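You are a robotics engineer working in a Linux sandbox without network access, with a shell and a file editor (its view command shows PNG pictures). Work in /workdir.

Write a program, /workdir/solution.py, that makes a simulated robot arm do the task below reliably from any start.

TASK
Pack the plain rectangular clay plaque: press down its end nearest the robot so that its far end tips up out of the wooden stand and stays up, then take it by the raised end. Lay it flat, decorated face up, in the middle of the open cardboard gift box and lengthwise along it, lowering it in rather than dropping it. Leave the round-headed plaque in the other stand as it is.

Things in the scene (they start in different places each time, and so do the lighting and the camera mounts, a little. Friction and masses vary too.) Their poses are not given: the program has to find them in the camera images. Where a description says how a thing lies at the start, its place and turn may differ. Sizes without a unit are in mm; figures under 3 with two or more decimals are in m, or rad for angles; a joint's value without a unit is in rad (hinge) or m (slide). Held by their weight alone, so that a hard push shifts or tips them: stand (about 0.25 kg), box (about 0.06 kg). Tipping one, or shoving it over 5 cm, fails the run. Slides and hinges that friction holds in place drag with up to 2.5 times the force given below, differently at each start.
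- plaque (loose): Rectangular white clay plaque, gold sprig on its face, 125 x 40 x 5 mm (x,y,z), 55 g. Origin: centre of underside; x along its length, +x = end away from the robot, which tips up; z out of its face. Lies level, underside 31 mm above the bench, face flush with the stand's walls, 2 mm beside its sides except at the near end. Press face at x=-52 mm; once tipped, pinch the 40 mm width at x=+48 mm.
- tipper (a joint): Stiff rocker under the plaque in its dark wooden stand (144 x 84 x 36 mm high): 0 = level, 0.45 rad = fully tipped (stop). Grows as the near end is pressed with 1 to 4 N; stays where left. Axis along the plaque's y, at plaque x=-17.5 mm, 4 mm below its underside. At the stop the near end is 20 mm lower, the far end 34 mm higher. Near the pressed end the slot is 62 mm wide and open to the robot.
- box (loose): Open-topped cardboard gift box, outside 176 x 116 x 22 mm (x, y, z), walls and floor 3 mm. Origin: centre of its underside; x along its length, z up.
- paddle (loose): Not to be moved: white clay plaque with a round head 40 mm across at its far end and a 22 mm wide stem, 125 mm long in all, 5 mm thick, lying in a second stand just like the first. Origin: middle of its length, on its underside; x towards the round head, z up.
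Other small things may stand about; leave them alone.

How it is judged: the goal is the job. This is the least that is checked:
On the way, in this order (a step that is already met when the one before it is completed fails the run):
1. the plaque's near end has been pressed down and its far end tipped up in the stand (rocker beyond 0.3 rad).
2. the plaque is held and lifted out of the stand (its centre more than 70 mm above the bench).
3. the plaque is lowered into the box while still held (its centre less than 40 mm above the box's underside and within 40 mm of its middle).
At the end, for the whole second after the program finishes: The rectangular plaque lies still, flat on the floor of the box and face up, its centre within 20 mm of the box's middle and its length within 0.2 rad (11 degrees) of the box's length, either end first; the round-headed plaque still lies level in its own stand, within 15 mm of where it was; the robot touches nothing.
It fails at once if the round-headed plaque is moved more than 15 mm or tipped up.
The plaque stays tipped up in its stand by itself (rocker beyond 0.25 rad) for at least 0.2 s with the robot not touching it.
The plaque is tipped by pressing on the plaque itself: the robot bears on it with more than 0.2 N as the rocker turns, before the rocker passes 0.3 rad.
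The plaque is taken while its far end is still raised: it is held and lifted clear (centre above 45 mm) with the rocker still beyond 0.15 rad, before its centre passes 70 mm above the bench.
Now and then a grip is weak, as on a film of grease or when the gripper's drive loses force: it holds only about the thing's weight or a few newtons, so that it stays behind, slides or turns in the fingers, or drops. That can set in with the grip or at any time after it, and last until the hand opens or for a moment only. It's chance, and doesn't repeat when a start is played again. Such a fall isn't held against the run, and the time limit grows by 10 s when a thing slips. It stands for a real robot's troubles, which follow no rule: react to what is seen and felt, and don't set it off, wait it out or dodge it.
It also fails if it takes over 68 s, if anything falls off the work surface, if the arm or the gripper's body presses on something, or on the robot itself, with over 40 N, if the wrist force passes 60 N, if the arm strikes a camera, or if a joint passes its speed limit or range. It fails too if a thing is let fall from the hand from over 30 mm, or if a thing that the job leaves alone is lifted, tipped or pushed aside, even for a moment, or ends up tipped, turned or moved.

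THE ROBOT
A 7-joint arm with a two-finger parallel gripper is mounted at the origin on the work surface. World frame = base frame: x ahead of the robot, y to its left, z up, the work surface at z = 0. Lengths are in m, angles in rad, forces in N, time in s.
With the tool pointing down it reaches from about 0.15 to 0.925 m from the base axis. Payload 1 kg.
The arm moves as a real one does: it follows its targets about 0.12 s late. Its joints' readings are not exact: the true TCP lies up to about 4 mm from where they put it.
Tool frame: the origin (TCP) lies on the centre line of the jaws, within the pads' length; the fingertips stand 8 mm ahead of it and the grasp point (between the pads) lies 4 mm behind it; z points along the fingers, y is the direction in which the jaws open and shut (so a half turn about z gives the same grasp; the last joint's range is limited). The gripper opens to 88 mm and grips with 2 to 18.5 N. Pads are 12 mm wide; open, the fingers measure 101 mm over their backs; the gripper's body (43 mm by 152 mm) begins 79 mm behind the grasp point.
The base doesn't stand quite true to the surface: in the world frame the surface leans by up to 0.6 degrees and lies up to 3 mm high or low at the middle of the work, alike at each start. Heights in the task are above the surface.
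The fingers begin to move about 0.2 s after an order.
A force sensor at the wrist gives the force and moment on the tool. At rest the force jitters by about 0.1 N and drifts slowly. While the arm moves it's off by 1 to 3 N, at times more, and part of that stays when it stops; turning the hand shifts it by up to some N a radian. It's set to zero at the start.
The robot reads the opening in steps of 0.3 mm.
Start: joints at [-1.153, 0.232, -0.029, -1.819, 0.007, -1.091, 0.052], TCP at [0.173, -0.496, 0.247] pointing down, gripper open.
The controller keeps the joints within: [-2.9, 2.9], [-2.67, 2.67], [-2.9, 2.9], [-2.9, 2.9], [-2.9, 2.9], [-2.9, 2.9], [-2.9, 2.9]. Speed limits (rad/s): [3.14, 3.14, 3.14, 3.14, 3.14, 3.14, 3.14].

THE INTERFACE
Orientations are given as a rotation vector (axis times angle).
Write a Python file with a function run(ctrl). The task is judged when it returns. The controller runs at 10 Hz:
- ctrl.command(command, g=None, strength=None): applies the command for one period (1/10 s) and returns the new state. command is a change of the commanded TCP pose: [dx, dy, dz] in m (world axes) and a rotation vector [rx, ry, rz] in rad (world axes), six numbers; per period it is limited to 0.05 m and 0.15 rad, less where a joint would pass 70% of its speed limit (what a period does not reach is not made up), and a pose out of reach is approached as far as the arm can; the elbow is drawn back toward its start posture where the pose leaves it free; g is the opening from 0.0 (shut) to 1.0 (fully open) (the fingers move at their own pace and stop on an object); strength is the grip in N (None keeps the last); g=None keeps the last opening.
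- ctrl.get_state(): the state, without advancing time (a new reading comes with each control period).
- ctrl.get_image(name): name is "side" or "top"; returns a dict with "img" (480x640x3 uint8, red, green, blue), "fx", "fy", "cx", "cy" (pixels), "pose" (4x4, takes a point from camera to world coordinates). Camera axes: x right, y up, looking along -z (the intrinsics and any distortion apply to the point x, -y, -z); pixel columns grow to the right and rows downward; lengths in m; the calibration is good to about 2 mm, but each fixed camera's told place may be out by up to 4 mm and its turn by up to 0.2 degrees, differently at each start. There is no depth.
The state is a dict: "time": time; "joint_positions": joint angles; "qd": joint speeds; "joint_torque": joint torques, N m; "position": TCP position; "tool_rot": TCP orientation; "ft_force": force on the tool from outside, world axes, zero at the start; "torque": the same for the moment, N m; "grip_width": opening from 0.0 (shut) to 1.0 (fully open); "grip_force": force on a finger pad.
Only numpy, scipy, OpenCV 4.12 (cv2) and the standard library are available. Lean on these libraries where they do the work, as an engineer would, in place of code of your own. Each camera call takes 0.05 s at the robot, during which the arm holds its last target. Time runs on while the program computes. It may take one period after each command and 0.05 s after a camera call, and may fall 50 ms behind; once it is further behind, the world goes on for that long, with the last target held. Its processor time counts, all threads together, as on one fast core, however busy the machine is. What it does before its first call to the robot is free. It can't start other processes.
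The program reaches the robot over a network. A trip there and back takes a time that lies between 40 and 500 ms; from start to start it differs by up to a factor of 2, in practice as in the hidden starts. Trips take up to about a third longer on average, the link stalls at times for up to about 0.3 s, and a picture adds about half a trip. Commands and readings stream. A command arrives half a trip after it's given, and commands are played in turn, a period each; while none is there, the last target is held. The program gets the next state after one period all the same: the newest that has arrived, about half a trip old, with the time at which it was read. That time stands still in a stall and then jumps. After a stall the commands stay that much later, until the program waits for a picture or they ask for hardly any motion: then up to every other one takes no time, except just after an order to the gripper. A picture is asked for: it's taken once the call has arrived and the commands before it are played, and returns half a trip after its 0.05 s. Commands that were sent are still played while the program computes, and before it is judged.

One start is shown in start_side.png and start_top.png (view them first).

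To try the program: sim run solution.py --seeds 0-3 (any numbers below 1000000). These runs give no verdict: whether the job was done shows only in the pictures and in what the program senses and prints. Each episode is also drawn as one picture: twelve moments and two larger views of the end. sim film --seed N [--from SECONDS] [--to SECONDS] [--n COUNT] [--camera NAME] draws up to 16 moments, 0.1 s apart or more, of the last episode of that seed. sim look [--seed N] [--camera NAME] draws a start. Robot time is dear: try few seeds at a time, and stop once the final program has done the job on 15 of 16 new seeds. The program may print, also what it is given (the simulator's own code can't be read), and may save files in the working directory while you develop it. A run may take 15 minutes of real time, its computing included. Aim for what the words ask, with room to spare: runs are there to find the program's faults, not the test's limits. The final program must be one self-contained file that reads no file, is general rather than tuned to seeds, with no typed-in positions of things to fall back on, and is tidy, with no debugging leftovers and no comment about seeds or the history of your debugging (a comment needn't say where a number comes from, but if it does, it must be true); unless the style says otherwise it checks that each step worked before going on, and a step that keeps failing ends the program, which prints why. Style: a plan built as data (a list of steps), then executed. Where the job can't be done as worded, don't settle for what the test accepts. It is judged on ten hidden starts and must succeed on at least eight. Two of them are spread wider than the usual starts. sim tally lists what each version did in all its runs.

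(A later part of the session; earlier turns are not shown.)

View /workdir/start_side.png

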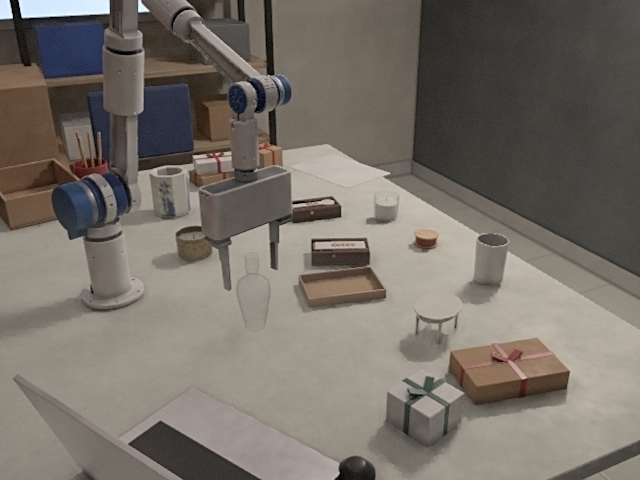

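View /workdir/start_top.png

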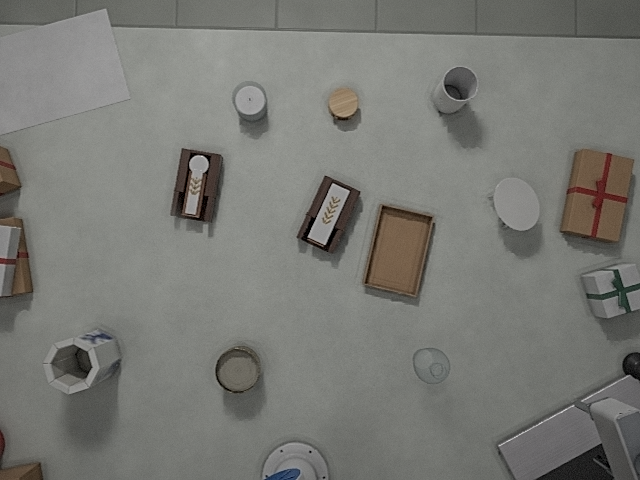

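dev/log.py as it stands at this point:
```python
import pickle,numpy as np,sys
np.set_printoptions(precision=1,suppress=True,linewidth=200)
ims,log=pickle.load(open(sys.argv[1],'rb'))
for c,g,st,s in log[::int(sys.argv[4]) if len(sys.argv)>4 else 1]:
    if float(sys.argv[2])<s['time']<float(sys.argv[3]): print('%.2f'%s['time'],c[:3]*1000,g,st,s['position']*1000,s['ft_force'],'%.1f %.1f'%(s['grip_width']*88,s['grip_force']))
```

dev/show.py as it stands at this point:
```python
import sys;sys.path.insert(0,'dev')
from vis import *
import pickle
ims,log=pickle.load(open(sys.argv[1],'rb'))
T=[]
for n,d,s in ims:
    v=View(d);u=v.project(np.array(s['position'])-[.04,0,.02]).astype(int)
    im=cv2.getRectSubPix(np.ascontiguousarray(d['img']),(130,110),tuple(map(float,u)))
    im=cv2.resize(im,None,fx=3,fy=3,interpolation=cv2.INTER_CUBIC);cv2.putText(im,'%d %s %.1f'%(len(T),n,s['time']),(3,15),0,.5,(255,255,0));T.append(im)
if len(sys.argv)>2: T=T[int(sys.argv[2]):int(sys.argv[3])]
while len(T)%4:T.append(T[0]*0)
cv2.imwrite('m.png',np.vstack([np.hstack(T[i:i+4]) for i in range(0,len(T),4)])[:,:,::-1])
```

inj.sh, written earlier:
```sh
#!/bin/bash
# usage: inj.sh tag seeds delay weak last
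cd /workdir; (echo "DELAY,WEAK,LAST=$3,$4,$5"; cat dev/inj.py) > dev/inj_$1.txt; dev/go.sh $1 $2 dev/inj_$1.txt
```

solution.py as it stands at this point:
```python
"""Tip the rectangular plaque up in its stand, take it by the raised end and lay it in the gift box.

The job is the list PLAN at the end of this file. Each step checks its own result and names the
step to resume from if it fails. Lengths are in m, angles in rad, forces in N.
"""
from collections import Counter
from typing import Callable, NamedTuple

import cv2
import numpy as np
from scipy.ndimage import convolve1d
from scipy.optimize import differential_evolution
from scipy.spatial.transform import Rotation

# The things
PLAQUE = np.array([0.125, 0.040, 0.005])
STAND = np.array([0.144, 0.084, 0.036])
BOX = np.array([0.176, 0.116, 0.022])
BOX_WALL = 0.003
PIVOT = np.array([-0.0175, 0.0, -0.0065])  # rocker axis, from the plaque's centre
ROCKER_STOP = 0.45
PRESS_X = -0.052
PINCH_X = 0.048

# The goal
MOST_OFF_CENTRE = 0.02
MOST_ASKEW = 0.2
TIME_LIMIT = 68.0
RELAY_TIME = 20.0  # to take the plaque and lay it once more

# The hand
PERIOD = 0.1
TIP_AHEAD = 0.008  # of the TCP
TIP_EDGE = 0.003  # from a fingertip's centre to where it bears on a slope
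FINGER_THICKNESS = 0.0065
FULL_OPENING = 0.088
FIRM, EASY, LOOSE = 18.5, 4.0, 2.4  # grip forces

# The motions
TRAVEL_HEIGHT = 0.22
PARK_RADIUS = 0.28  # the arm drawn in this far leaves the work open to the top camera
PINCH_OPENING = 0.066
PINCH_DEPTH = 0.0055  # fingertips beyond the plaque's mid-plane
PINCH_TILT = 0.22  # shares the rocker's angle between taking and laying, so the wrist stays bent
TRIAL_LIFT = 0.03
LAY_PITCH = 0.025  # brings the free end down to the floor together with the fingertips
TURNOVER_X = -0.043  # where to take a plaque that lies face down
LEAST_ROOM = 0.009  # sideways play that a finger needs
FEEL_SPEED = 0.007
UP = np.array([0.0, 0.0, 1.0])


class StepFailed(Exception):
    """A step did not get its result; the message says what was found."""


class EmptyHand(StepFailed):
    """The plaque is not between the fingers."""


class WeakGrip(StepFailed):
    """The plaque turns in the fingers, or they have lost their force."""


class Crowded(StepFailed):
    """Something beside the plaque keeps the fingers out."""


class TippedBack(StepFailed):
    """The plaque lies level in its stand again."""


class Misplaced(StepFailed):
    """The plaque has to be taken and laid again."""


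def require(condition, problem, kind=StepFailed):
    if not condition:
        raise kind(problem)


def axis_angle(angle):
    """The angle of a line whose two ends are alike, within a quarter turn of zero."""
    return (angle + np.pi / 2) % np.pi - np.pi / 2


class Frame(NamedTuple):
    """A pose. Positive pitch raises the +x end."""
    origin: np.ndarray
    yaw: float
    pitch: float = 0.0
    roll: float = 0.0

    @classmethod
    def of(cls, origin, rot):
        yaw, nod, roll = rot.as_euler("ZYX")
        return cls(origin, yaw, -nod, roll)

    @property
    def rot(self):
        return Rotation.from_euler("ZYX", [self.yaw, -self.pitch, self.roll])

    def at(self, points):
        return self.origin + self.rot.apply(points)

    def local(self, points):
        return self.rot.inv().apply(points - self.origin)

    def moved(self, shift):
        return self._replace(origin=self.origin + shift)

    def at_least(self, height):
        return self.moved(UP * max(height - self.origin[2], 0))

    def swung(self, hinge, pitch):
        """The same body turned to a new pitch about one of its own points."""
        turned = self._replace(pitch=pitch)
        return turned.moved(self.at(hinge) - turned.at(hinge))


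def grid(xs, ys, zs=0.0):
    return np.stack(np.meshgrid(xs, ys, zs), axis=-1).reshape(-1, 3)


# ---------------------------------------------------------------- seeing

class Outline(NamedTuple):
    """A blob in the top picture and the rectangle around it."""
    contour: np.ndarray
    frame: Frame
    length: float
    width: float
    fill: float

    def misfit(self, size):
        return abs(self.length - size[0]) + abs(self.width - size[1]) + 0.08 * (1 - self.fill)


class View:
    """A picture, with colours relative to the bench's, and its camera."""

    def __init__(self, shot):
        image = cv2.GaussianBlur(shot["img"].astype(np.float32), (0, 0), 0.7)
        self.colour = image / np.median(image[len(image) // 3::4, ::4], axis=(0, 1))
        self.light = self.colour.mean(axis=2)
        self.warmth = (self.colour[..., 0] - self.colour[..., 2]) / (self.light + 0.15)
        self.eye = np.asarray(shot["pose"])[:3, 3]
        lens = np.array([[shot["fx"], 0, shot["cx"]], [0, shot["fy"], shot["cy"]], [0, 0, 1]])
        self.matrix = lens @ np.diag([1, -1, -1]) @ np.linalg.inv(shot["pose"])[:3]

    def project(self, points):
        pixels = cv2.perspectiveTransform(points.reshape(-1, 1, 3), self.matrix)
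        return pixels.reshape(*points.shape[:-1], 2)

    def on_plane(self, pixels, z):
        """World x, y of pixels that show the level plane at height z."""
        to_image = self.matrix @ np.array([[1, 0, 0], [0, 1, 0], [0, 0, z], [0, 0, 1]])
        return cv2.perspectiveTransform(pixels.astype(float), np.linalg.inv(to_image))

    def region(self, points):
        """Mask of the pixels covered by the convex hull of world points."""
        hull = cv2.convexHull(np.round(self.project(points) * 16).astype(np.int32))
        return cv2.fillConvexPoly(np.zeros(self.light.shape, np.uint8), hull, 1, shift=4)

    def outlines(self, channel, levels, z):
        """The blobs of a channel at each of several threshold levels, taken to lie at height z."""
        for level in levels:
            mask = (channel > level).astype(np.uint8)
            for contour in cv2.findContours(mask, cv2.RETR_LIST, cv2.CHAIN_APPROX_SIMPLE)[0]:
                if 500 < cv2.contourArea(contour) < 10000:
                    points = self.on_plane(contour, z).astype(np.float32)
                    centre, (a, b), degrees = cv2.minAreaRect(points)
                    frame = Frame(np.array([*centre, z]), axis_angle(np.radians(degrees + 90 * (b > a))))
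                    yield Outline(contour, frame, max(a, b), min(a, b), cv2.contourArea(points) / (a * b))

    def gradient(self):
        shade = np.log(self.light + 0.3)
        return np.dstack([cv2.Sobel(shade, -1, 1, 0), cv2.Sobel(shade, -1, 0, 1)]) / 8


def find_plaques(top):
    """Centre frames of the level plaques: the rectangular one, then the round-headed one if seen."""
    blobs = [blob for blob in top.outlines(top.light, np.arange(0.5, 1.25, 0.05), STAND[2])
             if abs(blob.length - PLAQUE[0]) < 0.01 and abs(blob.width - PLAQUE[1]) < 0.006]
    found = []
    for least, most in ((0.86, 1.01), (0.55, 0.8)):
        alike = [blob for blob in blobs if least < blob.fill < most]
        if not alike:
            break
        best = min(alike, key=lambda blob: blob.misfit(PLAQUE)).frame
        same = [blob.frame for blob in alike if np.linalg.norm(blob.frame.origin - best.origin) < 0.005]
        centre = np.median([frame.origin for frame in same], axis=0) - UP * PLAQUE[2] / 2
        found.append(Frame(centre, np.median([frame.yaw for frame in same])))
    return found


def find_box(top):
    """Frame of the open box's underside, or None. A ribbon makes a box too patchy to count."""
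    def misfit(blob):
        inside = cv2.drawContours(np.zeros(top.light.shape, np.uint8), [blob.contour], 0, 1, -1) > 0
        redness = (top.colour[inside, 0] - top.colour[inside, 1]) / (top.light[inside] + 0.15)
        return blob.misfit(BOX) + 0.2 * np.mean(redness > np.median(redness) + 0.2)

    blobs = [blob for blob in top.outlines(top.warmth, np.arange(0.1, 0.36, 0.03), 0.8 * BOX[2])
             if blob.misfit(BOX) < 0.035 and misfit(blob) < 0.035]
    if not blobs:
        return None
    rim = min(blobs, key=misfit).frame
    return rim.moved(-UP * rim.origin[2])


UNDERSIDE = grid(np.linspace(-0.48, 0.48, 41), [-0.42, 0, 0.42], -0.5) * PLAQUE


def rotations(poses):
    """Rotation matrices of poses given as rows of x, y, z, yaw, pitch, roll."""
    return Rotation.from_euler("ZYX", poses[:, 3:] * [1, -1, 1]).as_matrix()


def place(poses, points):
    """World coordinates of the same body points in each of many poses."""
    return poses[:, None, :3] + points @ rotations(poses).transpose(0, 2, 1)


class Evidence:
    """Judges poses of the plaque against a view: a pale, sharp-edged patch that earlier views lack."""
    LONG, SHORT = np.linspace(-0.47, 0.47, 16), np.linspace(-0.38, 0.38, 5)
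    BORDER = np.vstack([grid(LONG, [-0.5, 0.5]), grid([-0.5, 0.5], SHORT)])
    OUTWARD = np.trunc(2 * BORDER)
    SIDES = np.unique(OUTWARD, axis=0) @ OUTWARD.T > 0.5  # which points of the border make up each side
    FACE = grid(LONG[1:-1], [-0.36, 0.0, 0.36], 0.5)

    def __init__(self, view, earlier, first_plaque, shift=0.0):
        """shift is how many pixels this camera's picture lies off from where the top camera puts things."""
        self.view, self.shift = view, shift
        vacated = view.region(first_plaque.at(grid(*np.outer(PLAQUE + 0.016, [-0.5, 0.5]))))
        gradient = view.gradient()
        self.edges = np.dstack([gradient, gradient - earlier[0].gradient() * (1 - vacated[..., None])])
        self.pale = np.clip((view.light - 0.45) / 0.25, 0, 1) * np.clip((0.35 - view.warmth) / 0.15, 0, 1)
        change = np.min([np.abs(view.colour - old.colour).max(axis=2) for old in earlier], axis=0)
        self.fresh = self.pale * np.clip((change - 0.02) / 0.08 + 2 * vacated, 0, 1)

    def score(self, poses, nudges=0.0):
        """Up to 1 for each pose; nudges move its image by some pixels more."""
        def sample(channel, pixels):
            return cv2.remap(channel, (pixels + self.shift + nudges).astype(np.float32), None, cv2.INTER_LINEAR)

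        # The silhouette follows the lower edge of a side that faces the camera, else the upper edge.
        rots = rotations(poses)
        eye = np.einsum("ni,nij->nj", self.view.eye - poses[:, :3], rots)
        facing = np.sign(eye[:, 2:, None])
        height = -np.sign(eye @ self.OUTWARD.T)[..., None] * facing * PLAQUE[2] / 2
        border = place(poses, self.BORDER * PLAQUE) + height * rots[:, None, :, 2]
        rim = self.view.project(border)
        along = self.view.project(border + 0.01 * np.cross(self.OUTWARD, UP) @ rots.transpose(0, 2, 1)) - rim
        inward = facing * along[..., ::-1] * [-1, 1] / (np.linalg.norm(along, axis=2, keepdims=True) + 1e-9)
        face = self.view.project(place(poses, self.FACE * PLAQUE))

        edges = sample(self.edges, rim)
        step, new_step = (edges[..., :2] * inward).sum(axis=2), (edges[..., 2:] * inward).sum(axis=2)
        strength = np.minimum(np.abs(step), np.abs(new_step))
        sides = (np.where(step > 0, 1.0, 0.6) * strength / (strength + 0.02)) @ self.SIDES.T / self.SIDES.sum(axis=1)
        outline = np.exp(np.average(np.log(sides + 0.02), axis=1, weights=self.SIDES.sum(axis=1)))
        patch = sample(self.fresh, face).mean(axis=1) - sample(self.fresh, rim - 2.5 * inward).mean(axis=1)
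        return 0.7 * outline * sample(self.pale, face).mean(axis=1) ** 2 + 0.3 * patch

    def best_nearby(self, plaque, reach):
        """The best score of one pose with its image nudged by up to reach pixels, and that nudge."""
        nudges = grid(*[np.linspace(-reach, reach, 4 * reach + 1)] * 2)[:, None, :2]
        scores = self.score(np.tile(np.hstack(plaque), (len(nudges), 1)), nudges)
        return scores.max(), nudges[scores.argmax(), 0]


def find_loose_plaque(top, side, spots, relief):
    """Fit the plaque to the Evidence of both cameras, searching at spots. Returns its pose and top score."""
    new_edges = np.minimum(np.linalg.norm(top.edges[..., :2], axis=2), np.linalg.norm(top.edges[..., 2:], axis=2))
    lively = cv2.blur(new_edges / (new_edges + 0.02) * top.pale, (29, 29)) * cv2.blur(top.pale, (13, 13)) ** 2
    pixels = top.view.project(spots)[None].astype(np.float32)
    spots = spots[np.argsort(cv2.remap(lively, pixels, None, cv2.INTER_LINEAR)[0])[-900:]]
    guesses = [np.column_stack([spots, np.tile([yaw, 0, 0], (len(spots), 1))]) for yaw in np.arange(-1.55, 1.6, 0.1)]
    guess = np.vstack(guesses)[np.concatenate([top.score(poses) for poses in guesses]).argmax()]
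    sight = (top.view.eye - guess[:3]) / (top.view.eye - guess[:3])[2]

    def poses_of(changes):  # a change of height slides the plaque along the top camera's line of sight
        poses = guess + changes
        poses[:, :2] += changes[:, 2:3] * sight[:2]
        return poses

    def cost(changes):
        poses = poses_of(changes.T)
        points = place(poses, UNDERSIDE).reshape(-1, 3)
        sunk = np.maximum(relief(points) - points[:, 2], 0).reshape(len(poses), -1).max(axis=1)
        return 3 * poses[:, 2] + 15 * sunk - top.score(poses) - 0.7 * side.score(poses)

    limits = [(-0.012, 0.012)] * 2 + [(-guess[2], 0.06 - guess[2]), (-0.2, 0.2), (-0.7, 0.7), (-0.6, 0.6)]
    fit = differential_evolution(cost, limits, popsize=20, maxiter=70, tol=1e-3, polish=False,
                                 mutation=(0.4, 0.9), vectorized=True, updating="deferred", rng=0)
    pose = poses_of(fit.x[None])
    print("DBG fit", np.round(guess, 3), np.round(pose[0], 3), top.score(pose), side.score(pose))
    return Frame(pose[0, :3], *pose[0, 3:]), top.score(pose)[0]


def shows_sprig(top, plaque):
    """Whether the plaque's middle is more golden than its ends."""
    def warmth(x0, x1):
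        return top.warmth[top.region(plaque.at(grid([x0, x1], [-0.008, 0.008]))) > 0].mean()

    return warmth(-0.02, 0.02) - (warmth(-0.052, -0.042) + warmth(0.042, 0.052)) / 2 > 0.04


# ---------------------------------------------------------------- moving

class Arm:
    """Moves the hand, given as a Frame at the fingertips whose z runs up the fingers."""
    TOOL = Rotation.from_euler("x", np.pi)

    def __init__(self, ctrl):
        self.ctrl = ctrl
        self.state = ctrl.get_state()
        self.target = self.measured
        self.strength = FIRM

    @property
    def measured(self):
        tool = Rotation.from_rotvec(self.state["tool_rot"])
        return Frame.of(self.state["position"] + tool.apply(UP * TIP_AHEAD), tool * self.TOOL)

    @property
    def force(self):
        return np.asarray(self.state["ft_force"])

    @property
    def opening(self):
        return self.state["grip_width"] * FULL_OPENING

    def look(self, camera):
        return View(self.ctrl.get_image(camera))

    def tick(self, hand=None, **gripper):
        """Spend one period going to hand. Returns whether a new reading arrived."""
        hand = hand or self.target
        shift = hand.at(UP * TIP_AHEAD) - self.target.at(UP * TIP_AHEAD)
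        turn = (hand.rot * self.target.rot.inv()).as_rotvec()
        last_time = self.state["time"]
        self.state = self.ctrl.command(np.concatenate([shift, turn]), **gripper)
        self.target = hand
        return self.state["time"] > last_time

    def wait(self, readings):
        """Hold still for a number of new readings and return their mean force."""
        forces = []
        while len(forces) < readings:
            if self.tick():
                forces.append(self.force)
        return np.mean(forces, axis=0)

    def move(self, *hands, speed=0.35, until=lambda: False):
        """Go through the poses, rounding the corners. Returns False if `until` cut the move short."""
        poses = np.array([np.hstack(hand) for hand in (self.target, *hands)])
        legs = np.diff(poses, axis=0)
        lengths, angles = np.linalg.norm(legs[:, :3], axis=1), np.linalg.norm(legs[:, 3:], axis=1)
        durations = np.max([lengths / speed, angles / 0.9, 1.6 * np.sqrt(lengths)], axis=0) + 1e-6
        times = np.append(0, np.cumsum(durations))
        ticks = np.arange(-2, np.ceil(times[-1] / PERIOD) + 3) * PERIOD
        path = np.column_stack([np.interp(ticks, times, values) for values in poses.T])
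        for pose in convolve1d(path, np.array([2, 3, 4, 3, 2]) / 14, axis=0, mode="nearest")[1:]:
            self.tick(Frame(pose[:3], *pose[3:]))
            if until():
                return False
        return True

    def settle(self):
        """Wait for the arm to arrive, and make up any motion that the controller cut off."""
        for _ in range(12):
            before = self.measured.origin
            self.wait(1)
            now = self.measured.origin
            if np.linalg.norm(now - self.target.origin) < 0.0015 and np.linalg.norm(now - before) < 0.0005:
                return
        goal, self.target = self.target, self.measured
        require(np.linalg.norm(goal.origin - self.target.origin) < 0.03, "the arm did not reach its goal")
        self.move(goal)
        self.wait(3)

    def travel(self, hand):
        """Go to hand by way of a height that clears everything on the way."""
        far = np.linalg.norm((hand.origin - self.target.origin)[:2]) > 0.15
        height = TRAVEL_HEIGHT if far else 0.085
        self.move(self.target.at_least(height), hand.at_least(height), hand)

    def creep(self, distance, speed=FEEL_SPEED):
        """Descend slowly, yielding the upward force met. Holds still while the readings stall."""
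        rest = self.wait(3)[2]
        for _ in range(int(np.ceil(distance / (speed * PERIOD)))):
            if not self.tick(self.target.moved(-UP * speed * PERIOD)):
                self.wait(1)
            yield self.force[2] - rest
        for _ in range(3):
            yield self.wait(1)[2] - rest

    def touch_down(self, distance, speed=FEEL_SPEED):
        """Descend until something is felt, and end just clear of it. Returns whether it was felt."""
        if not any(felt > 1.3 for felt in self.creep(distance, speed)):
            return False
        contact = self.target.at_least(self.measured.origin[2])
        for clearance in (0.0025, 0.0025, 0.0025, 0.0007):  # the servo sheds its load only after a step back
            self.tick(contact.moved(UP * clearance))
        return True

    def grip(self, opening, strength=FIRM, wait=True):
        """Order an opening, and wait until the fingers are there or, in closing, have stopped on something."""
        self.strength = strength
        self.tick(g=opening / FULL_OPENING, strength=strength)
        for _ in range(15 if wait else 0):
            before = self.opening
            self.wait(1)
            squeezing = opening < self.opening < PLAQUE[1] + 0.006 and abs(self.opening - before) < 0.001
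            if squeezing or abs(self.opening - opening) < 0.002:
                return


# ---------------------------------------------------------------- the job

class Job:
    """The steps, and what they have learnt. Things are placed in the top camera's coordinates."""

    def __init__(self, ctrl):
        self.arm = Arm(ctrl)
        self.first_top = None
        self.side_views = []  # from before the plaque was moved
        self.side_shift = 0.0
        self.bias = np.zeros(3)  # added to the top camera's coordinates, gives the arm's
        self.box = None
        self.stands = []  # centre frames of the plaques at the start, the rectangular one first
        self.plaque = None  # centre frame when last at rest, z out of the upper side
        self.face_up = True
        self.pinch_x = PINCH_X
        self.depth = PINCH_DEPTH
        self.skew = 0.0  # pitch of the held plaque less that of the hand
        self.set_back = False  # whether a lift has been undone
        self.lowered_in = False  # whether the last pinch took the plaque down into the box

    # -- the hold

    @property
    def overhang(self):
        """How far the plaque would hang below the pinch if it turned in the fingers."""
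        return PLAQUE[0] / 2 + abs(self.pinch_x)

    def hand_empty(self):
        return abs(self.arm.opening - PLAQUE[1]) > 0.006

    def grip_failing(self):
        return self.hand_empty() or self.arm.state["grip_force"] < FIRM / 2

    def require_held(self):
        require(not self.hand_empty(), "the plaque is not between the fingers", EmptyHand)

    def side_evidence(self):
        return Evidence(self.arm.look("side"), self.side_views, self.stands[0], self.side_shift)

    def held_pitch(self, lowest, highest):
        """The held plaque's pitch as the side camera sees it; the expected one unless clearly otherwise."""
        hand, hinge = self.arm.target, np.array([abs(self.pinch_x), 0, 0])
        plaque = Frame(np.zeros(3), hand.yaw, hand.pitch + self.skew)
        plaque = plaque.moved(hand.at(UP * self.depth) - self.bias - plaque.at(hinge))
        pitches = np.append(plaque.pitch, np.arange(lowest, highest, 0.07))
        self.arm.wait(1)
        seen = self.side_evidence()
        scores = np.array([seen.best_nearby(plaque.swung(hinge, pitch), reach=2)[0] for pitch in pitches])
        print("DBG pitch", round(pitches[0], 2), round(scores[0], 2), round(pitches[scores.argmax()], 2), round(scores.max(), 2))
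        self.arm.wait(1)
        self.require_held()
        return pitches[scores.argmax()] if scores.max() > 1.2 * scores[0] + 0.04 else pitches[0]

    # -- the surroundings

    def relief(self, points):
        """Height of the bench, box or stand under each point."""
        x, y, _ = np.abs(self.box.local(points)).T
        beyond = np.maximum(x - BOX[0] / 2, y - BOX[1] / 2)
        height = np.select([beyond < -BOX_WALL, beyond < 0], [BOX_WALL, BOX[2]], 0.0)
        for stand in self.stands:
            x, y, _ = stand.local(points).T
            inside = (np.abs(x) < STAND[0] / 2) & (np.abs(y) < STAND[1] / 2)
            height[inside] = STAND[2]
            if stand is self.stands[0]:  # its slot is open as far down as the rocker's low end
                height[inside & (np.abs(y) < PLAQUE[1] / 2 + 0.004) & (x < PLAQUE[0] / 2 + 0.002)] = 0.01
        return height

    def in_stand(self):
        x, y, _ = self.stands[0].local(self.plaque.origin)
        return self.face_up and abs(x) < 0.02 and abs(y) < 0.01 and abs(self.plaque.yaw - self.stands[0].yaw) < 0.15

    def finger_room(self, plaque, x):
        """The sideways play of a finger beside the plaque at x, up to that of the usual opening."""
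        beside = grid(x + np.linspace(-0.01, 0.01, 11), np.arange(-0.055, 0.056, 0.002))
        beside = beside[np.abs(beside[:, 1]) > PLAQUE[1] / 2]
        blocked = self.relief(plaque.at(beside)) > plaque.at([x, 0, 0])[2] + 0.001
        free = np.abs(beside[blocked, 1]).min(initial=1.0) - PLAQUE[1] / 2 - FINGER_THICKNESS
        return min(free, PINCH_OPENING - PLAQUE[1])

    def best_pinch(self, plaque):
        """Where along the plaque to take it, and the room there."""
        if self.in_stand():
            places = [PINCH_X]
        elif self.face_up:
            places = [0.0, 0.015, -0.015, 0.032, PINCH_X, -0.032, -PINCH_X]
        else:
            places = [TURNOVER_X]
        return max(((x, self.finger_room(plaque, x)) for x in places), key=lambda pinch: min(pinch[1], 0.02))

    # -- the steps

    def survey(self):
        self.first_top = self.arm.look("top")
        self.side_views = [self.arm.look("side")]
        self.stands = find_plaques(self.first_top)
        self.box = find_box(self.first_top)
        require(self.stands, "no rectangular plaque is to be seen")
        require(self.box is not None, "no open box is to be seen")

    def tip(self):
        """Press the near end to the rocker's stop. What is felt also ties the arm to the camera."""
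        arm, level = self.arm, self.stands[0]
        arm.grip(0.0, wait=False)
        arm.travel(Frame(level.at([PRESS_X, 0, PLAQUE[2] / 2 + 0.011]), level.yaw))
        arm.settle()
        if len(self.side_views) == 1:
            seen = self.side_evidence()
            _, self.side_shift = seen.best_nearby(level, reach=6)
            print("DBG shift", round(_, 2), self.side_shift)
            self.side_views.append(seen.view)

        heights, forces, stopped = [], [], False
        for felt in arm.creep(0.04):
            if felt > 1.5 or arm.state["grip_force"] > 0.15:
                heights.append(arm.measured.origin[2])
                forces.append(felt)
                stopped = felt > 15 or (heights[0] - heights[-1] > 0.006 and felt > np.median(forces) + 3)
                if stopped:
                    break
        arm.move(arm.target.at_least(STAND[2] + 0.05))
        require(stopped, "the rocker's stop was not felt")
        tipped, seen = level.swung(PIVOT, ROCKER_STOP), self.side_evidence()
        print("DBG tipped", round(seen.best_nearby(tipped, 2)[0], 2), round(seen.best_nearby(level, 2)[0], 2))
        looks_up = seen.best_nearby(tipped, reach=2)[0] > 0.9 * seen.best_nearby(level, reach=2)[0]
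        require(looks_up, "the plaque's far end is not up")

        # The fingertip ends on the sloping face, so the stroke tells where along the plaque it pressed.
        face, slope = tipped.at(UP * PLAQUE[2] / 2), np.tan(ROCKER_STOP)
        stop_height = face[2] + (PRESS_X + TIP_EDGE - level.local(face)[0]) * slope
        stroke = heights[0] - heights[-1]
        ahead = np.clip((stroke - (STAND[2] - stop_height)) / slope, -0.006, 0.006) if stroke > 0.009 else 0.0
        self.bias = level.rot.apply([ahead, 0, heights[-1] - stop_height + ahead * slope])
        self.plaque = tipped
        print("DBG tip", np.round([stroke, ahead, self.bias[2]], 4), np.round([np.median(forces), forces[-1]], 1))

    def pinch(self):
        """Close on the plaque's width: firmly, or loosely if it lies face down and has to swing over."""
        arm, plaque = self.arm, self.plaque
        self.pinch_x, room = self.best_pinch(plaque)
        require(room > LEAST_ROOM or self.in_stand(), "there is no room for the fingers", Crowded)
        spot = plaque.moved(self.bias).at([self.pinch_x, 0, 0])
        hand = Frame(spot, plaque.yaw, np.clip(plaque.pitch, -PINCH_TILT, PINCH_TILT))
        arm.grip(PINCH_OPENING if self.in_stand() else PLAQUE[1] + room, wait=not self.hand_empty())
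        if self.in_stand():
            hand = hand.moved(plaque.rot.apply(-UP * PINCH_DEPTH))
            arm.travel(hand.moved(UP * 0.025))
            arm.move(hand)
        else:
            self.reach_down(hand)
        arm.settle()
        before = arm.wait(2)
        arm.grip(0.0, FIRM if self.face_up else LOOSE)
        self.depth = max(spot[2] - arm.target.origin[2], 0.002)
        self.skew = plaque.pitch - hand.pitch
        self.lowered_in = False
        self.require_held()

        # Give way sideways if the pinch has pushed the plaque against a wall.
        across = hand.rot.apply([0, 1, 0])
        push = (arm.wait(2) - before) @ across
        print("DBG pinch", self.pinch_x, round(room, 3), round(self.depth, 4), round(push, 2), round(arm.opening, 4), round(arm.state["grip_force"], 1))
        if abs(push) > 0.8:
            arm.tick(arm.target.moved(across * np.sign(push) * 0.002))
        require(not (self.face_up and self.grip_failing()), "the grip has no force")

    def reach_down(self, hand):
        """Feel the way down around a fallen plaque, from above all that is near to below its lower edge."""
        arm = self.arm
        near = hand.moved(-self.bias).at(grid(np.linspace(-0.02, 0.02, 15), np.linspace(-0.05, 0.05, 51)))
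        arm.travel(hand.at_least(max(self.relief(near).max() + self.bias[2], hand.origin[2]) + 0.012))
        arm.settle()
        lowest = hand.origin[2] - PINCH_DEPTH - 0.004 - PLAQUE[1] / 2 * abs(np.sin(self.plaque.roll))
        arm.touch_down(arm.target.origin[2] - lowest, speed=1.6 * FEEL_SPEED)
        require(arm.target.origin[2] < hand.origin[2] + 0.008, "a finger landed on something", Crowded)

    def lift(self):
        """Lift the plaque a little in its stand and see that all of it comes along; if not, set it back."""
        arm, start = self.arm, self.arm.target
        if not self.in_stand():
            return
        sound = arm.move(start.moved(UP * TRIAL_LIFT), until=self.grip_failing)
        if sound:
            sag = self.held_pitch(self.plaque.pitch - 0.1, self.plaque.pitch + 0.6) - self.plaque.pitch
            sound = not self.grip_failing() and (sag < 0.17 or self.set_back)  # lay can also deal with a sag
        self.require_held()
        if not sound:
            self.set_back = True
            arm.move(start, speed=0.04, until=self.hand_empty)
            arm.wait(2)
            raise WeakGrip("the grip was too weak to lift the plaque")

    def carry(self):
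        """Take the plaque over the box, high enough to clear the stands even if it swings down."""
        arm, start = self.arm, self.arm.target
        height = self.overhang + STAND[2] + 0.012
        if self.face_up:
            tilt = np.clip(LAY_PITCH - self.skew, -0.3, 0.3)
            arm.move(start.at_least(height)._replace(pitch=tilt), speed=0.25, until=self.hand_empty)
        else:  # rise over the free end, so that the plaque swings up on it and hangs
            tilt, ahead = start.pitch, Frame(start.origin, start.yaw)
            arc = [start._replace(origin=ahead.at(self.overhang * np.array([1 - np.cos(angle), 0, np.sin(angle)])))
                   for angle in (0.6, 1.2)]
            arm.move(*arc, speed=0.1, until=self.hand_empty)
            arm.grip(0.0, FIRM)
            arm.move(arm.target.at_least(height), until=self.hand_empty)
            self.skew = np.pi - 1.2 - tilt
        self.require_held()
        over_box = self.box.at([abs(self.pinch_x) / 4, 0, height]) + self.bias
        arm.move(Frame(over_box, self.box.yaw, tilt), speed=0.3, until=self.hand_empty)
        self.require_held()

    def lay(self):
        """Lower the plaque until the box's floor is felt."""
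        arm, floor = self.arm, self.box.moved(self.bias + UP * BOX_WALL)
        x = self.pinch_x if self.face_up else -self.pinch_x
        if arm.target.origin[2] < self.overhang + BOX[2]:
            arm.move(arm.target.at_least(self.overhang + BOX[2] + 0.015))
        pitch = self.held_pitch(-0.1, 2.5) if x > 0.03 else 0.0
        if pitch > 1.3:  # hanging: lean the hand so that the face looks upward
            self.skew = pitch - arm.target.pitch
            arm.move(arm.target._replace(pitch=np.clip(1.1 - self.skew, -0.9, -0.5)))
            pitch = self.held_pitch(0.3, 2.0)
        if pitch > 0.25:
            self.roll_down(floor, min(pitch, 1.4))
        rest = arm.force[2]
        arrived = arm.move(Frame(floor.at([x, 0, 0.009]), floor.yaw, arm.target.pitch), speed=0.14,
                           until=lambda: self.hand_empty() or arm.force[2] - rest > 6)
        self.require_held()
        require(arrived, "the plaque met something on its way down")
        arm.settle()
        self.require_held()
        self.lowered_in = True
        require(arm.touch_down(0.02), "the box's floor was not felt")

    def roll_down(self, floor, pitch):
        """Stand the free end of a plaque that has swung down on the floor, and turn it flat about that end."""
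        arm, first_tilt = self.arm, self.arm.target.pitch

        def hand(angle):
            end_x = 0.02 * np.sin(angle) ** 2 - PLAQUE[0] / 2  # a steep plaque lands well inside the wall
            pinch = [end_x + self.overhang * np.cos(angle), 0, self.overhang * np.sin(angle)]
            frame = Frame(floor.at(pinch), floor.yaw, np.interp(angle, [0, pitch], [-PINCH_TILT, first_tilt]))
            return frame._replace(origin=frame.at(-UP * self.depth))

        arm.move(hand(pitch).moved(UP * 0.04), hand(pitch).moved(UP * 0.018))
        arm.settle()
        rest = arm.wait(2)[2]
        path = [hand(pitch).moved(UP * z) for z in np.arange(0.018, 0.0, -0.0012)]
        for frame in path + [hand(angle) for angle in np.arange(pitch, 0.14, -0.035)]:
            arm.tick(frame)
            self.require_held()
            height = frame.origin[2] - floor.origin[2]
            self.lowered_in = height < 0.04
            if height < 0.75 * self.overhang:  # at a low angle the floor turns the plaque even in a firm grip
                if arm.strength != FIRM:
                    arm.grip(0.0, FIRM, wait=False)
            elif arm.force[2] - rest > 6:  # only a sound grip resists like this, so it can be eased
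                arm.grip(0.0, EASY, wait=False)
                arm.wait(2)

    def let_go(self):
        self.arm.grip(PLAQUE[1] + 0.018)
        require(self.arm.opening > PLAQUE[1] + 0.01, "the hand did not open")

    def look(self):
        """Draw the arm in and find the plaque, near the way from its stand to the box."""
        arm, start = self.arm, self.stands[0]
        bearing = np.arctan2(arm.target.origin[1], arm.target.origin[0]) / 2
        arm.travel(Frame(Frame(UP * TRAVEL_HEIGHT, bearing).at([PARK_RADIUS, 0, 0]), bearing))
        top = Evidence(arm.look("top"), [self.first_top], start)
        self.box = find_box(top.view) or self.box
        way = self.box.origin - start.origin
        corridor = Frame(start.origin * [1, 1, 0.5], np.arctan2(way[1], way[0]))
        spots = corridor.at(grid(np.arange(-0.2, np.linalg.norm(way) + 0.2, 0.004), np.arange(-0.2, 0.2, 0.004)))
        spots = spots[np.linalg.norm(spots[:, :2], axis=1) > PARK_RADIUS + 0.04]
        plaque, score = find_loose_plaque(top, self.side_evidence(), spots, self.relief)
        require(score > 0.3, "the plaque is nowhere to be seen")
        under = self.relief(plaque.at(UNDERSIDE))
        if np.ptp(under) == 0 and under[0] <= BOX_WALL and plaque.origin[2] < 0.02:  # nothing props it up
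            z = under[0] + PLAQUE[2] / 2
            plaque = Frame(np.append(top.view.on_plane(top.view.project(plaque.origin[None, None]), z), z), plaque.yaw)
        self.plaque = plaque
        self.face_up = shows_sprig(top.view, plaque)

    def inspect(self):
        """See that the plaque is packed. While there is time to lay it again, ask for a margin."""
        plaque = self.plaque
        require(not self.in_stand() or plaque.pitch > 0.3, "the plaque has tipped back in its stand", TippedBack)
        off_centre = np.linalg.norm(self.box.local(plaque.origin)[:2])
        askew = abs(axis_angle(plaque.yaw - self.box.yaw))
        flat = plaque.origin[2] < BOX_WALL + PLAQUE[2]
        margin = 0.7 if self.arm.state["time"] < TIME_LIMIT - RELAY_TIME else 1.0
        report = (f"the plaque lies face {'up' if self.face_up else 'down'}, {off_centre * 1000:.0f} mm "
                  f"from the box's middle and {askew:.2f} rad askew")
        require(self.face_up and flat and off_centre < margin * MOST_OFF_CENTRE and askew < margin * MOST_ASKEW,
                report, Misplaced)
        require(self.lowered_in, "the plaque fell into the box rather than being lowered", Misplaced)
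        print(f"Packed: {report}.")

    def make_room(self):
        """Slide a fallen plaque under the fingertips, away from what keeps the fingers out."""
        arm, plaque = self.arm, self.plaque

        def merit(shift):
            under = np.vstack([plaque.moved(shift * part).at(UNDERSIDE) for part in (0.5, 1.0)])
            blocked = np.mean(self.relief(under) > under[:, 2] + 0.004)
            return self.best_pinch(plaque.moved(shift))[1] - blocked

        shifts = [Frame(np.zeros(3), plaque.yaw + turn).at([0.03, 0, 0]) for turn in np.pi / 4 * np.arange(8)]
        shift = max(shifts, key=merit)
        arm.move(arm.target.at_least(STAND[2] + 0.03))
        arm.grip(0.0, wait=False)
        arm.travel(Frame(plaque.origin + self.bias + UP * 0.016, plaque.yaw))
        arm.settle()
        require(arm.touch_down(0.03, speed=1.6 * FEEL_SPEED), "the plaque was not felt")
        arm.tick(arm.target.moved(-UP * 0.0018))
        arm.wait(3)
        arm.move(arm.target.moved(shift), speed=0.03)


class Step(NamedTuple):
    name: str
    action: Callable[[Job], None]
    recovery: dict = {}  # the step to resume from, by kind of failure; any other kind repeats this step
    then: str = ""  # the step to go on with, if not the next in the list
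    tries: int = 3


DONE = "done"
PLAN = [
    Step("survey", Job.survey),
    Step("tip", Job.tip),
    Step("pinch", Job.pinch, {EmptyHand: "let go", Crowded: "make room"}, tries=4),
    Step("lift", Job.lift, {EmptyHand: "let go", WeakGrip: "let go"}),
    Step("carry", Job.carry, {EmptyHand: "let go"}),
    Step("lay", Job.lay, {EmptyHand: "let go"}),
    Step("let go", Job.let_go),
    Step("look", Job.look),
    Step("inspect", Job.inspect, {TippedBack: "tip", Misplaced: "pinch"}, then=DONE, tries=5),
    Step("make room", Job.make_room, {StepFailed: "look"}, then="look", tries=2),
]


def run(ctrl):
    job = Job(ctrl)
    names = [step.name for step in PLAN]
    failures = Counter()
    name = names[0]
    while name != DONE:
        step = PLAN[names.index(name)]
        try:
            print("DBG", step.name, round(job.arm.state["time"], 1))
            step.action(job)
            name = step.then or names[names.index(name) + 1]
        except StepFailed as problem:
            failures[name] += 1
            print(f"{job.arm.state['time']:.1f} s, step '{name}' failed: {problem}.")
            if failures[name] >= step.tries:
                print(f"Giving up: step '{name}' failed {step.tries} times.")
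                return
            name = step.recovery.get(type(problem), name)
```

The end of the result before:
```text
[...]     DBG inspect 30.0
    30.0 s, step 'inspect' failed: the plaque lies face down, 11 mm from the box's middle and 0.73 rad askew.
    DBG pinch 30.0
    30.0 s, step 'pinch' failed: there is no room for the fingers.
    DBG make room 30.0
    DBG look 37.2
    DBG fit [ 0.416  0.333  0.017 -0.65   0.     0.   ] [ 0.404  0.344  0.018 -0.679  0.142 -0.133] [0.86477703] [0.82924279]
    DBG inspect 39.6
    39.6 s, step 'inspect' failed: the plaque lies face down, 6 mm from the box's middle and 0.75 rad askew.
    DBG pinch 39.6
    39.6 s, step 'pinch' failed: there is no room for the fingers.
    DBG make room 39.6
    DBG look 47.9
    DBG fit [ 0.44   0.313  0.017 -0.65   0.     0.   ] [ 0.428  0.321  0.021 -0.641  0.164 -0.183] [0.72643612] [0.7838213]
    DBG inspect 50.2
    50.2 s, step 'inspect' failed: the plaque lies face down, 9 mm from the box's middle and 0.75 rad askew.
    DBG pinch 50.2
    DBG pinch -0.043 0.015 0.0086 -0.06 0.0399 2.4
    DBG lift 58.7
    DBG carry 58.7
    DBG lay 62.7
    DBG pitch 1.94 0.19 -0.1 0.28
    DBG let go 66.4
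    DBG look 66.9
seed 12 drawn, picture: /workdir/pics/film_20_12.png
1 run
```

```bash
cd /workdir; python3 dev/log.py dev/rec/m_448516.pkl 31.5 37; python3 dev/show.py dev/rec/m_448516.pkl 7 11
```

View /workdir/m.png

```text
31.53 [ 0. -0. -0.] None None [ 471.5 -132.4  159.1] [ 1.7  0.3 -1.3] 38.6 18.5
31.63 [0. 0. 0.] None None [ 471.5 -132.4  159.2] [ 1.4  0.3 -1.1] 38.6 18.5
31.99 [0. 0. 0.] None None [ 471.3 -132.5  160.1] [ 1.2  0.  -1.2] 38.6 18.5
32.09 [-1.4  0.2 -0.6] None None [ 471.4 -132.5  160.1] [ 1.1  0.  -1.2] 38.6 18.5
32.19 [-3.5  0.4 -1.5] None None [ 471.6 -132.5  159.9] [ 1.2  0.1 -1. ] 38.6 18.5
32.29 [-5.8  0.7 -2.8] None None [ 470.5 -132.3  158.6] [ 1.6 -0.5 -1. ] 38.6 18.5
32.39 [-6.3  0.8 -4.6] None None [ 466.6 -131.9  156.6] [ 1.4 -0.4 -0.9] 38.6 18.5
32.49 [-5.4  0.7 -6.4] None None [ 460.9 -131.2  154. ] [ 0.7  0.2 -1.5] 38.6 18.5
32.59 [-2.9  0.4 -6.5] None None [ 454.8 -130.5  149.9] [ 1.5  0.6 -1.7] 38.6 18.5
32.69 [-1.   0.1 -5.6] None None [ 449.6 -129.8  144.2] [ 1.4  0.  -0.5] 38.6 18.5
32.79 [ 0.   0.  -3.5] None None [ 446.7 -129.4  138.9] [ 1.5 -1.  -0.3] 38.6 18.5
32.89 [ 0.   0.  -1.5] None None [ 445.5 -129.2  133.4] [ 1.2 -0.5 -0.9] 38.6 18.5
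32.99 [ 0.   0.  -0.1] None None [ 445.2 -129.2  129.3] [ 0.9 -0.2 -1. ] 38.6 18.5
33.09 [0. 0. 0.] None None [ 445.1 -129.2  127.4] [ 1.3  0.3 -1.1] 38.6 18.5
33.19 [0. 0. 0.] None None [ 445.2 -129.2  126.9] [ 1.3  0.3 -1. ] 38.6 18.5
33.29 [0. 0. 0.] None None [ 445.1 -129.2  126.6] [ 1.   0.  -1.2] 38.6 18.5
33.39 [0. 0. 0.] None None [ 445.1 -129.2  126.4] [ 1.   0.2 -1.1] 38.6 18.5
33.49 [0. 0. 0.] None None [ 445.  -129.2  126.3] [ 1.1  0.1 -1. ] 38.6 18.5
33.59 [0. 0. 0.] None None [ 445.  -129.2  126.1] [ 1.2  0.1 -1.1] 38.6 18.5
33.69 [ 0.   0.  -1.2] None None [ 444.9 -129.2  126. ] [ 1.1 -0.1 -1. ] 38.6 18.5
33.79 [ 0.   0.  -1.2] None None [ 444.9 -129.2  125.9] [ 1.2 -0.  -0.8] 38.6 18.5
33.89 [ 0.   0.  -1.2] None None [ 445.  -129.2  125.3] [ 1.3 -0.1 -1.1] 38.6 18.5
33.99 [ 0.   0.  -1.2] None None [ 445.1 -129.2  124.8] [ 1.3 -0.2 -0.8] 38.6 18.5
34.09 [ 0.   0.  -1.2] None None [ 445.3 -129.2  124. ] [ 1.  -0.4 -0.9] 38.6 18.5
34.19 [ 0.   0.  -1.2] None None [ 445.2 -129.2  122.6] [ 1.1 -0.1 -1.2] 38.6 18.5
34.29 [ 0.   0.  -1.2] None None [ 445.1 -129.2  121.1] [ 1.2  0.  -1. ] 38.6 18.5
34.39 [ 0.   0.  -1.2] None None [ 445.1 -129.2  119.7] [ 1.3  0.1 -1.3] 38.6 18.5
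34.49 [ 0.   0.  -1.2] None None [ 445.1 -129.2  118.4] [ 1.3  0.2 -0.9] 38.6 18.5
34.59 [ 0.   0.  -1.2] None None [ 445.1 -129.2  117.1] [ 1.3  0.1 -1. ] 38.6 18.5
34.69 [ 0.   0.  -1.2] None None [ 445.1 -129.2  115.9] [ 1.1  0.2 -1. ] 38.6 18.5
34.79 [ 0.   0.  -1.2] None None [ 445.  -129.2  114.7] [ 1.1  0.4 -0.9] 38.6 18.5
34.89 [ 0.   0.  -1.2] None None [ 445.  -129.2  113.5] [ 1.   0.2 -0.9] 38.6 18.5
34.99 [ 0.   0.  -1.2] None None [ 445.  -129.2  112.3] [ 1.1 -0.1 -1. ] 38.6 18.5
35.09 [ 0.   0.  -1.2] None None [ 445.  -129.2  111.1] [ 1.2  0.  -1. ] 38.6 18.5
35.19 [ 3.  -0.4 -1.1] None None [ 445.  -129.2  109.9] [ 0.8 -0.1 -1.1] 38.6 18.5
35.29 [ 2.9 -0.4 -1.2] None None [ 445.7 -129.3  108.5] [ 1.2  0.1 -0.4] 38.6 18.5
35.39 [ 2.9 -0.4 -1.3] None None [ 447.5 -129.5  107.5] [2.7 0.2 5.2] 38.6 18.5
35.49 [0. 0. 0.] 0.0 4.0 [ 450.7 -130.   106.4] [2.5 0.1 2.5] 39.2 3.9
35.59 [0. 0. 0.] None None [ 453.3 -130.2  105.3] [ 2.5 -0.2  2.2] 39.6 4.0
35.69 [0. 0. 0.] None None [ 454.1 -130.4  105.1] [1.9 0.  1.6] 39.6 4.0
35.79 [ 2.8 -0.3 -1.4] None None [ 454.2 -130.4  105. ] [ 2.1 -0.1  2. ] 39.6 4.0
35.89 [ 2.7 -0.3 -1.5] None None [ 454.9 -130.5  104.7] [ 3.1 -0.2  3. ] 39.6 4.0
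35.99 [ 2.6 -0.3 -1.7] None None [ 457.1 -130.9  103.7] [ 3.1 -0.2  3.2] 39.6 4.0
36.09 [ 2.5 -0.3 -1.8] None None [ 459.3 -131.2  102.1] [ 2.  -0.6  1.3] 39.6 4.0
36.19 [ 2.4 -0.3 -1.9] None None [ 461.5 -131.4  100.2] [ 1.6 -0.4  0.7] 39.6 4.0
36.29 [ 2.3 -0.3 -2. ] None None [ 463.9 -131.6   98.4] [ 1.5 -0.5  0.8] 39.6 4.0
36.39 [ 2.2 -0.3 -2.1] None None [ 466.4 -131.8   96.5] [ 1.6 -0.4  0.2] 39.6 3.9
36.49 [ 2.2 -0.3 -2.2] None None [ 468.9 -132.1   94.7] [ 1.4  0.  -0.2] 39.6 3.9
36.59 [ 2.1 -0.3 -2.3] None None [ 471.2 -132.3   92.6] [ 1.7 -0.1 -0.3] 37.2 0.8
36.69 [0. 0. 0.] 0.0 18.5 [ 473.2 -132.7   90.4] [ 1.1 -0.3 -0.9] 6.7 0.0
36.79 [ 2.  -0.2 -2.4] None None [ 474.7 -132.9   88.8] [ 1.2  0.1 -0.6] 0.7 0.1
36.89 [0. 0. 0.] 0.6590909090909091 18.5 [ 476.  -133.1   87.7] [ 0.9  0.2 -0.7] 0.3 0.1
36.99 [0. 0. 0.] None None [ 477.2 -133.1   86.4] [ 1.3 -0.  -0.4] 0.3 0.1
```

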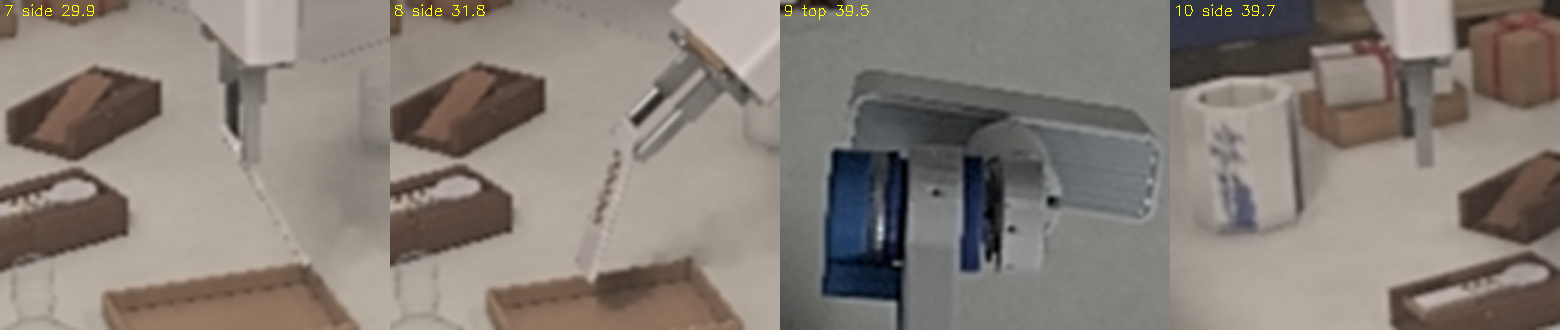

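```bash
cd /workdir; python3 - <<'E'
s=open('solution.py').read()
def rep(a,b):
    global s
    assert s.count(a)==1,(s.count(a),a)
    s=s.replace(a,b)
def between(a,b,new):
    global s
    i=s.index(a);j=s.index(b,i);s=s[:i]+new+s[j:]
rep("FIRM, EASY, LOOSE = 18.5, 4.0, 2.4","FIRM, LOOSE = 18.5, 2.4")
rep("        self.strength = FIRM\n","")
rep("        self.strength = strength\n","")
between("        rest = arm.wait(2)[2]\n        path","    def let_go(",'''        rest, give = arm.wait(2)[2], 0.0
        path = [hand(pitch).moved(UP * z) for z in np.arange(0.018, 0.0, -0.0012)]
        for frame in path + [hand(angle) for angle in np.arange(pitch, 0.14, -0.035)]:
            if not arm.tick(frame.moved(UP * give)):
                arm.wait(1)
            self.require_held()
            give += np.clip(0.0004 * (arm.force[2] - rest - 3), 0, 0.002)  # yield to the floor above 3 N
            self.lowered_in = arm.target.origin[2] - floor.origin[2] < 0.04

''')
rep("end_x = 0.02 * np.sin(angle) ** 2 - PLAQUE[0] / 2  # a steep plaque lands well inside the wall",
    "end_x = np.interp(angle, [0.1, 0.7], [0, 0.015]) - PLAQUE[0] / 2  # a steep plaque lands clear of the wall")
between("        if self.in_stand():\n            places","    # -- the steps",'''        if self.in_stand():
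            return PINCH_X, PINCH_OPENING - PLAQUE[1]
        if not self.face_up and (room := self.finger_room(plaque, TURNOVER_X)) > LEAST_ROOM:
            return TURNOVER_X, room
        pinches = [(x, self.finger_room(plaque, x)) for x in (0.0, 0.015, -0.015, 0.032, PINCH_X, -0.032, -PINCH_X)]
        return max(pinches, key=lambda pinch: min(pinch[1], 0.02))

''')
rep('''"""Where along the plaque to take it, and the room there."""''','''"""Where to take the plaque, and the room there: the raised end in the stand, else near the middle.

        Face down it is taken by its near end to be turned over, or else is first laid where there is room for that.
        """''')
rep('''    def hand_empty(self):''','''    @property
    def turning_over(self):
        return self.pinch_x == TURNOVER_X

    def hand_empty(self):''')
rep("room > LEAST_ROOM or self.in_stand()","room > LEAST_ROOM")
rep("PINCH_OPENING if self.in_stand() else PLAQUE[1] + room","PLAQUE[1] + room")
rep("FIRM if self.face_up else LOOSE","LOOSE if self.turning_over else FIRM")
rep("require(not (self.face_up and self.grip_failing()),","require(self.turning_over or not self.grip_failing(),")
rep("        if self.face_up:\n            tilt =","        if not self.turning_over:\n            tilt =")
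rep("x = self.pinch_x if self.face_up else -self.pinch_x","x = -self.pinch_x if self.turning_over else self.pinch_x")
rep("pitch = self.held_pitch(-0.1, 2.5) if x > 0.03 else 0.0","pitch = self.held_pitch(1.3 if self.turning_over else -0.1, 2.5) if x > 0.03 else 0.0")
rep("pitch = self.held_pitch(0.3, 2.0)","pitch = self.held_pitch(0.6, 1.9)")
rep("        self.box = None\n","        self.box = self.first_box = None\n")
rep("self.box = find_box(self.first_top)","self.box = self.first_box = find_box(self.first_top)")
rep('''        arm, plaque = self.arm, self.plaque

        def merit''','''        arm, plaque = self.arm, self.plaque
        require(np.linalg.norm(self.box.origin - self.first_box.origin) < 0.012, "the box might be dragged too far")

        def merit''')
open('solution.py','w').write(s)
E
dev/inj.sh p 8 2.9 2 99 0.1 & dev/inj.sh q 13 3.3 3.5 0.3 & dev/inj.sh r 12 3.6 2 99 0.1; wait
```

```text
seed 13: ran (28.79 s, 0.79 s of it while the program computed)
  peaks (forces smoothed over 0.04 s; joint_speed as a share of its limit): {'wrist_N': 9.92, 'joint_speed': 0.42}
  printed:
    DBG survey 0.0
    DBG tip 0.0
    DBG shift 0.82 [-3.5  1. ]
    DBG tipped 0.69 0.24
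    DBG tip [ 0.0143  0.0002 -0.0007] [4.4 8.4]
    DBG pinch 8.9
    DBG pinch 0.048 0.026 0.005 0.09 0.0396 18.5
    DBG lift 12.0
    DBG pitch 0.45 0.46 0.42 0.47
    DBG carry 13.1
    INJECT 15.1 [0.544 0.115 0.166]
    DBG lay 15.3
    DBG pitch 0.02 0.22 0.95 0.6
    DBG let go 23.8
    DBG look 24.4
    DBG fit [0.518 0.147 0.017 0.15  0.    0.   ] [ 0.517  0.148  0.007  0.175  0.017 -0.039] [0.85548208] [0.85022133]
    DBG inspect 26.5
    Packed: the plaque lies face up, 2 mm from the box's middle and 0.02 rad askew.
    rec 450802
seed 13 drawn, picture: /workdir/pics/film_22_13.png
1 run
seed 8: ran (36.73 s, 1.42 s of it while the program computed)
  peaks (forces smoothed over 0.04 s; joint_speed as a share of its limit): {'wrist_N': 18.28, 'joint_speed': 0.42}
  printed:
    DBG survey 0.0
    DBG tip 0.0
    DBG shift 0.79 [-2.  3.]
    DBG tipped 0.85 0.4
    DBG tip [0.0152 0.0021 0.0005] [3.9 7.2]
    DBG pinch 9.9
    DBG pinch 0.048 0.026 0.005 0.46 0.0396 18.4
    DBG lift 13.3
    DBG pitch 0.45 0.7 0.49 0.71
    DBG carry 14.4
    INJECT 15.9 [0.53  0.275 0.167]
    16.6 s, step 'carry' failed: the plaque is not between the fingers.
    DBG let go 16.6
    DBG look 17.3
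    DBG fit [0.502 0.061 0.017 0.55  0.    0.   ] [ 0.505  0.058  0.004  0.643  0.001 -0.081] [0.53186693] [0.30077687]
    DBG inspect 18.9
    18.9 s, step 'inspect' failed: the plaque lies face up, 196 mm from the box's middle and 0.77 rad askew.
    DBG pinch 18.9
    DBG pinch 0.0 0.026 0.0028 -0.04 0.0389 18.5
    DBG lift 25.9
    DBG carry 25.9
    DBG lay 28.1
    DBG let go 32.0
    DBG look 32.5
    DBG fit [ 0.453 -0.131  0.017 -0.15   0.     0.   ] [ 0.455 -0.134  0.009 -0.119 -0.015 -0.006] [0.90639762] [0.8270832]
    DBG inspect 34.5
    Packed: the plaque lies face up, 4 mm from the box's middle and 0.01 rad askew.
    rec 448516
seed 8 drawn, picture: /workdir/pics/film_23_8.png
1 run
seed 12: stopped at 68.00 s: out of time (68.0 s, 2.42 s of it while the program computed)
  peaks (forces smoothed over 0.04 s; joint_speed as a share of its limit): {'wrist_N': 16.55, 'joint_speed': 0.44}
  printed:
    DBG survey 0.0
    DBG tip 0.0
    DBG shift 0.89 [-4.  1.]
    DBG tipped 0.65 0.25
    DBG tip [ 0.0151  0.0019 -0.001 ] [4.3 8.6]
    DBG pinch 9.2
    DBG pinch 0.048 0.026 0.005 -0.02 0.0396 18.5
    DBG lift 12.7
    DBG pitch 0.45 0.64 0.45 0.64
    DBG carry 13.8
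    INJECT 16.0 [0.458 0.182 0.166]
    DBG lay 16.7
    DBG pitch 0.02 0.18 0.32 0.27
    17.2 s, step 'lay' failed: the plaque is not between the fingers.
    DBG let go 17.2
    DBG look 17.9
    DBG fit [ 0.38   0.367  0.017 -0.75   0.     0.   ] [ 0.379  0.365  0.028 -0.768  0.172  0.374] [0.95373492] [0.83525473]
    DBG inspect 19.6
    19.6 s, step 'inspect' failed: the plaque lies face down, 10 mm from the box's middle and 0.79 rad askew.
    DBG pinch 19.6
    DBG pinch 0.0 0.026 0.0171 0.13 0.0346 18.5
    DBG lift 27.8
    DBG carry 27.8
    DBG lay 30.1
    DBG let go 33.6
    DBG look 34.1
    DBG fit [0.389 0.365 0.017 0.05  0.    0.   ] [0.39  0.366 0.009 0.013 0.007 0.01 ] [0.93926298] [0.84958384]
    DBG inspect 36.2
    36.2 s, step 'inspect' failed: the plaque lies face down, 1 mm from the box's middle and 0.00 rad askew.
    DBG pinch 36.2
    DBG pinch -0.043 0.026 0.002 0.04 0.0399 2.4
    DBG lift 42.9
    DBG carry 42.9
    DBG lay 46.2
    DBG pitch 1.94 0.45 2.07 0.58
    DBG pitch 1.17 0.51 1.17 0.51
    52.8 s, step 'lay' failed: the plaque is not between the fingers.
    DBG let go 52.8
    DBG look 53.5
    DBG fit [0.388 0.336 0.017 0.05  0.    0.   ] [ 0.386  0.336  0.014  0.055 -0.013 -0.274] [0.82670897] [0.77402231]
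    DBG inspect 55.5
    55.5 s, step 'inspect' failed: the plaque lies face down, 30 mm from the box's middle and 0.03 rad askew.
    DBG pinch 55.5
    55.5 s, step 'pinch' failed: there is no room for the fingers.
    DBG make room 55.5
    DBG look 63.3
    DBG fit [0.386 0.364 0.017 0.05  0.    0.   ] [ 0.386  0.365  0.009  0.056 -0.007  0.004] [0.938311] [0.8460894]
    DBG inspect 65.4
    65.4 s, step 'inspect' failed: the plaque lies face down, 4 mm from the box's middle and 0.03 rad askew.
    DBG pinch 65.4
seed 12 drawn, picture: /workdir/pics/film_24_12.png
1 run
```

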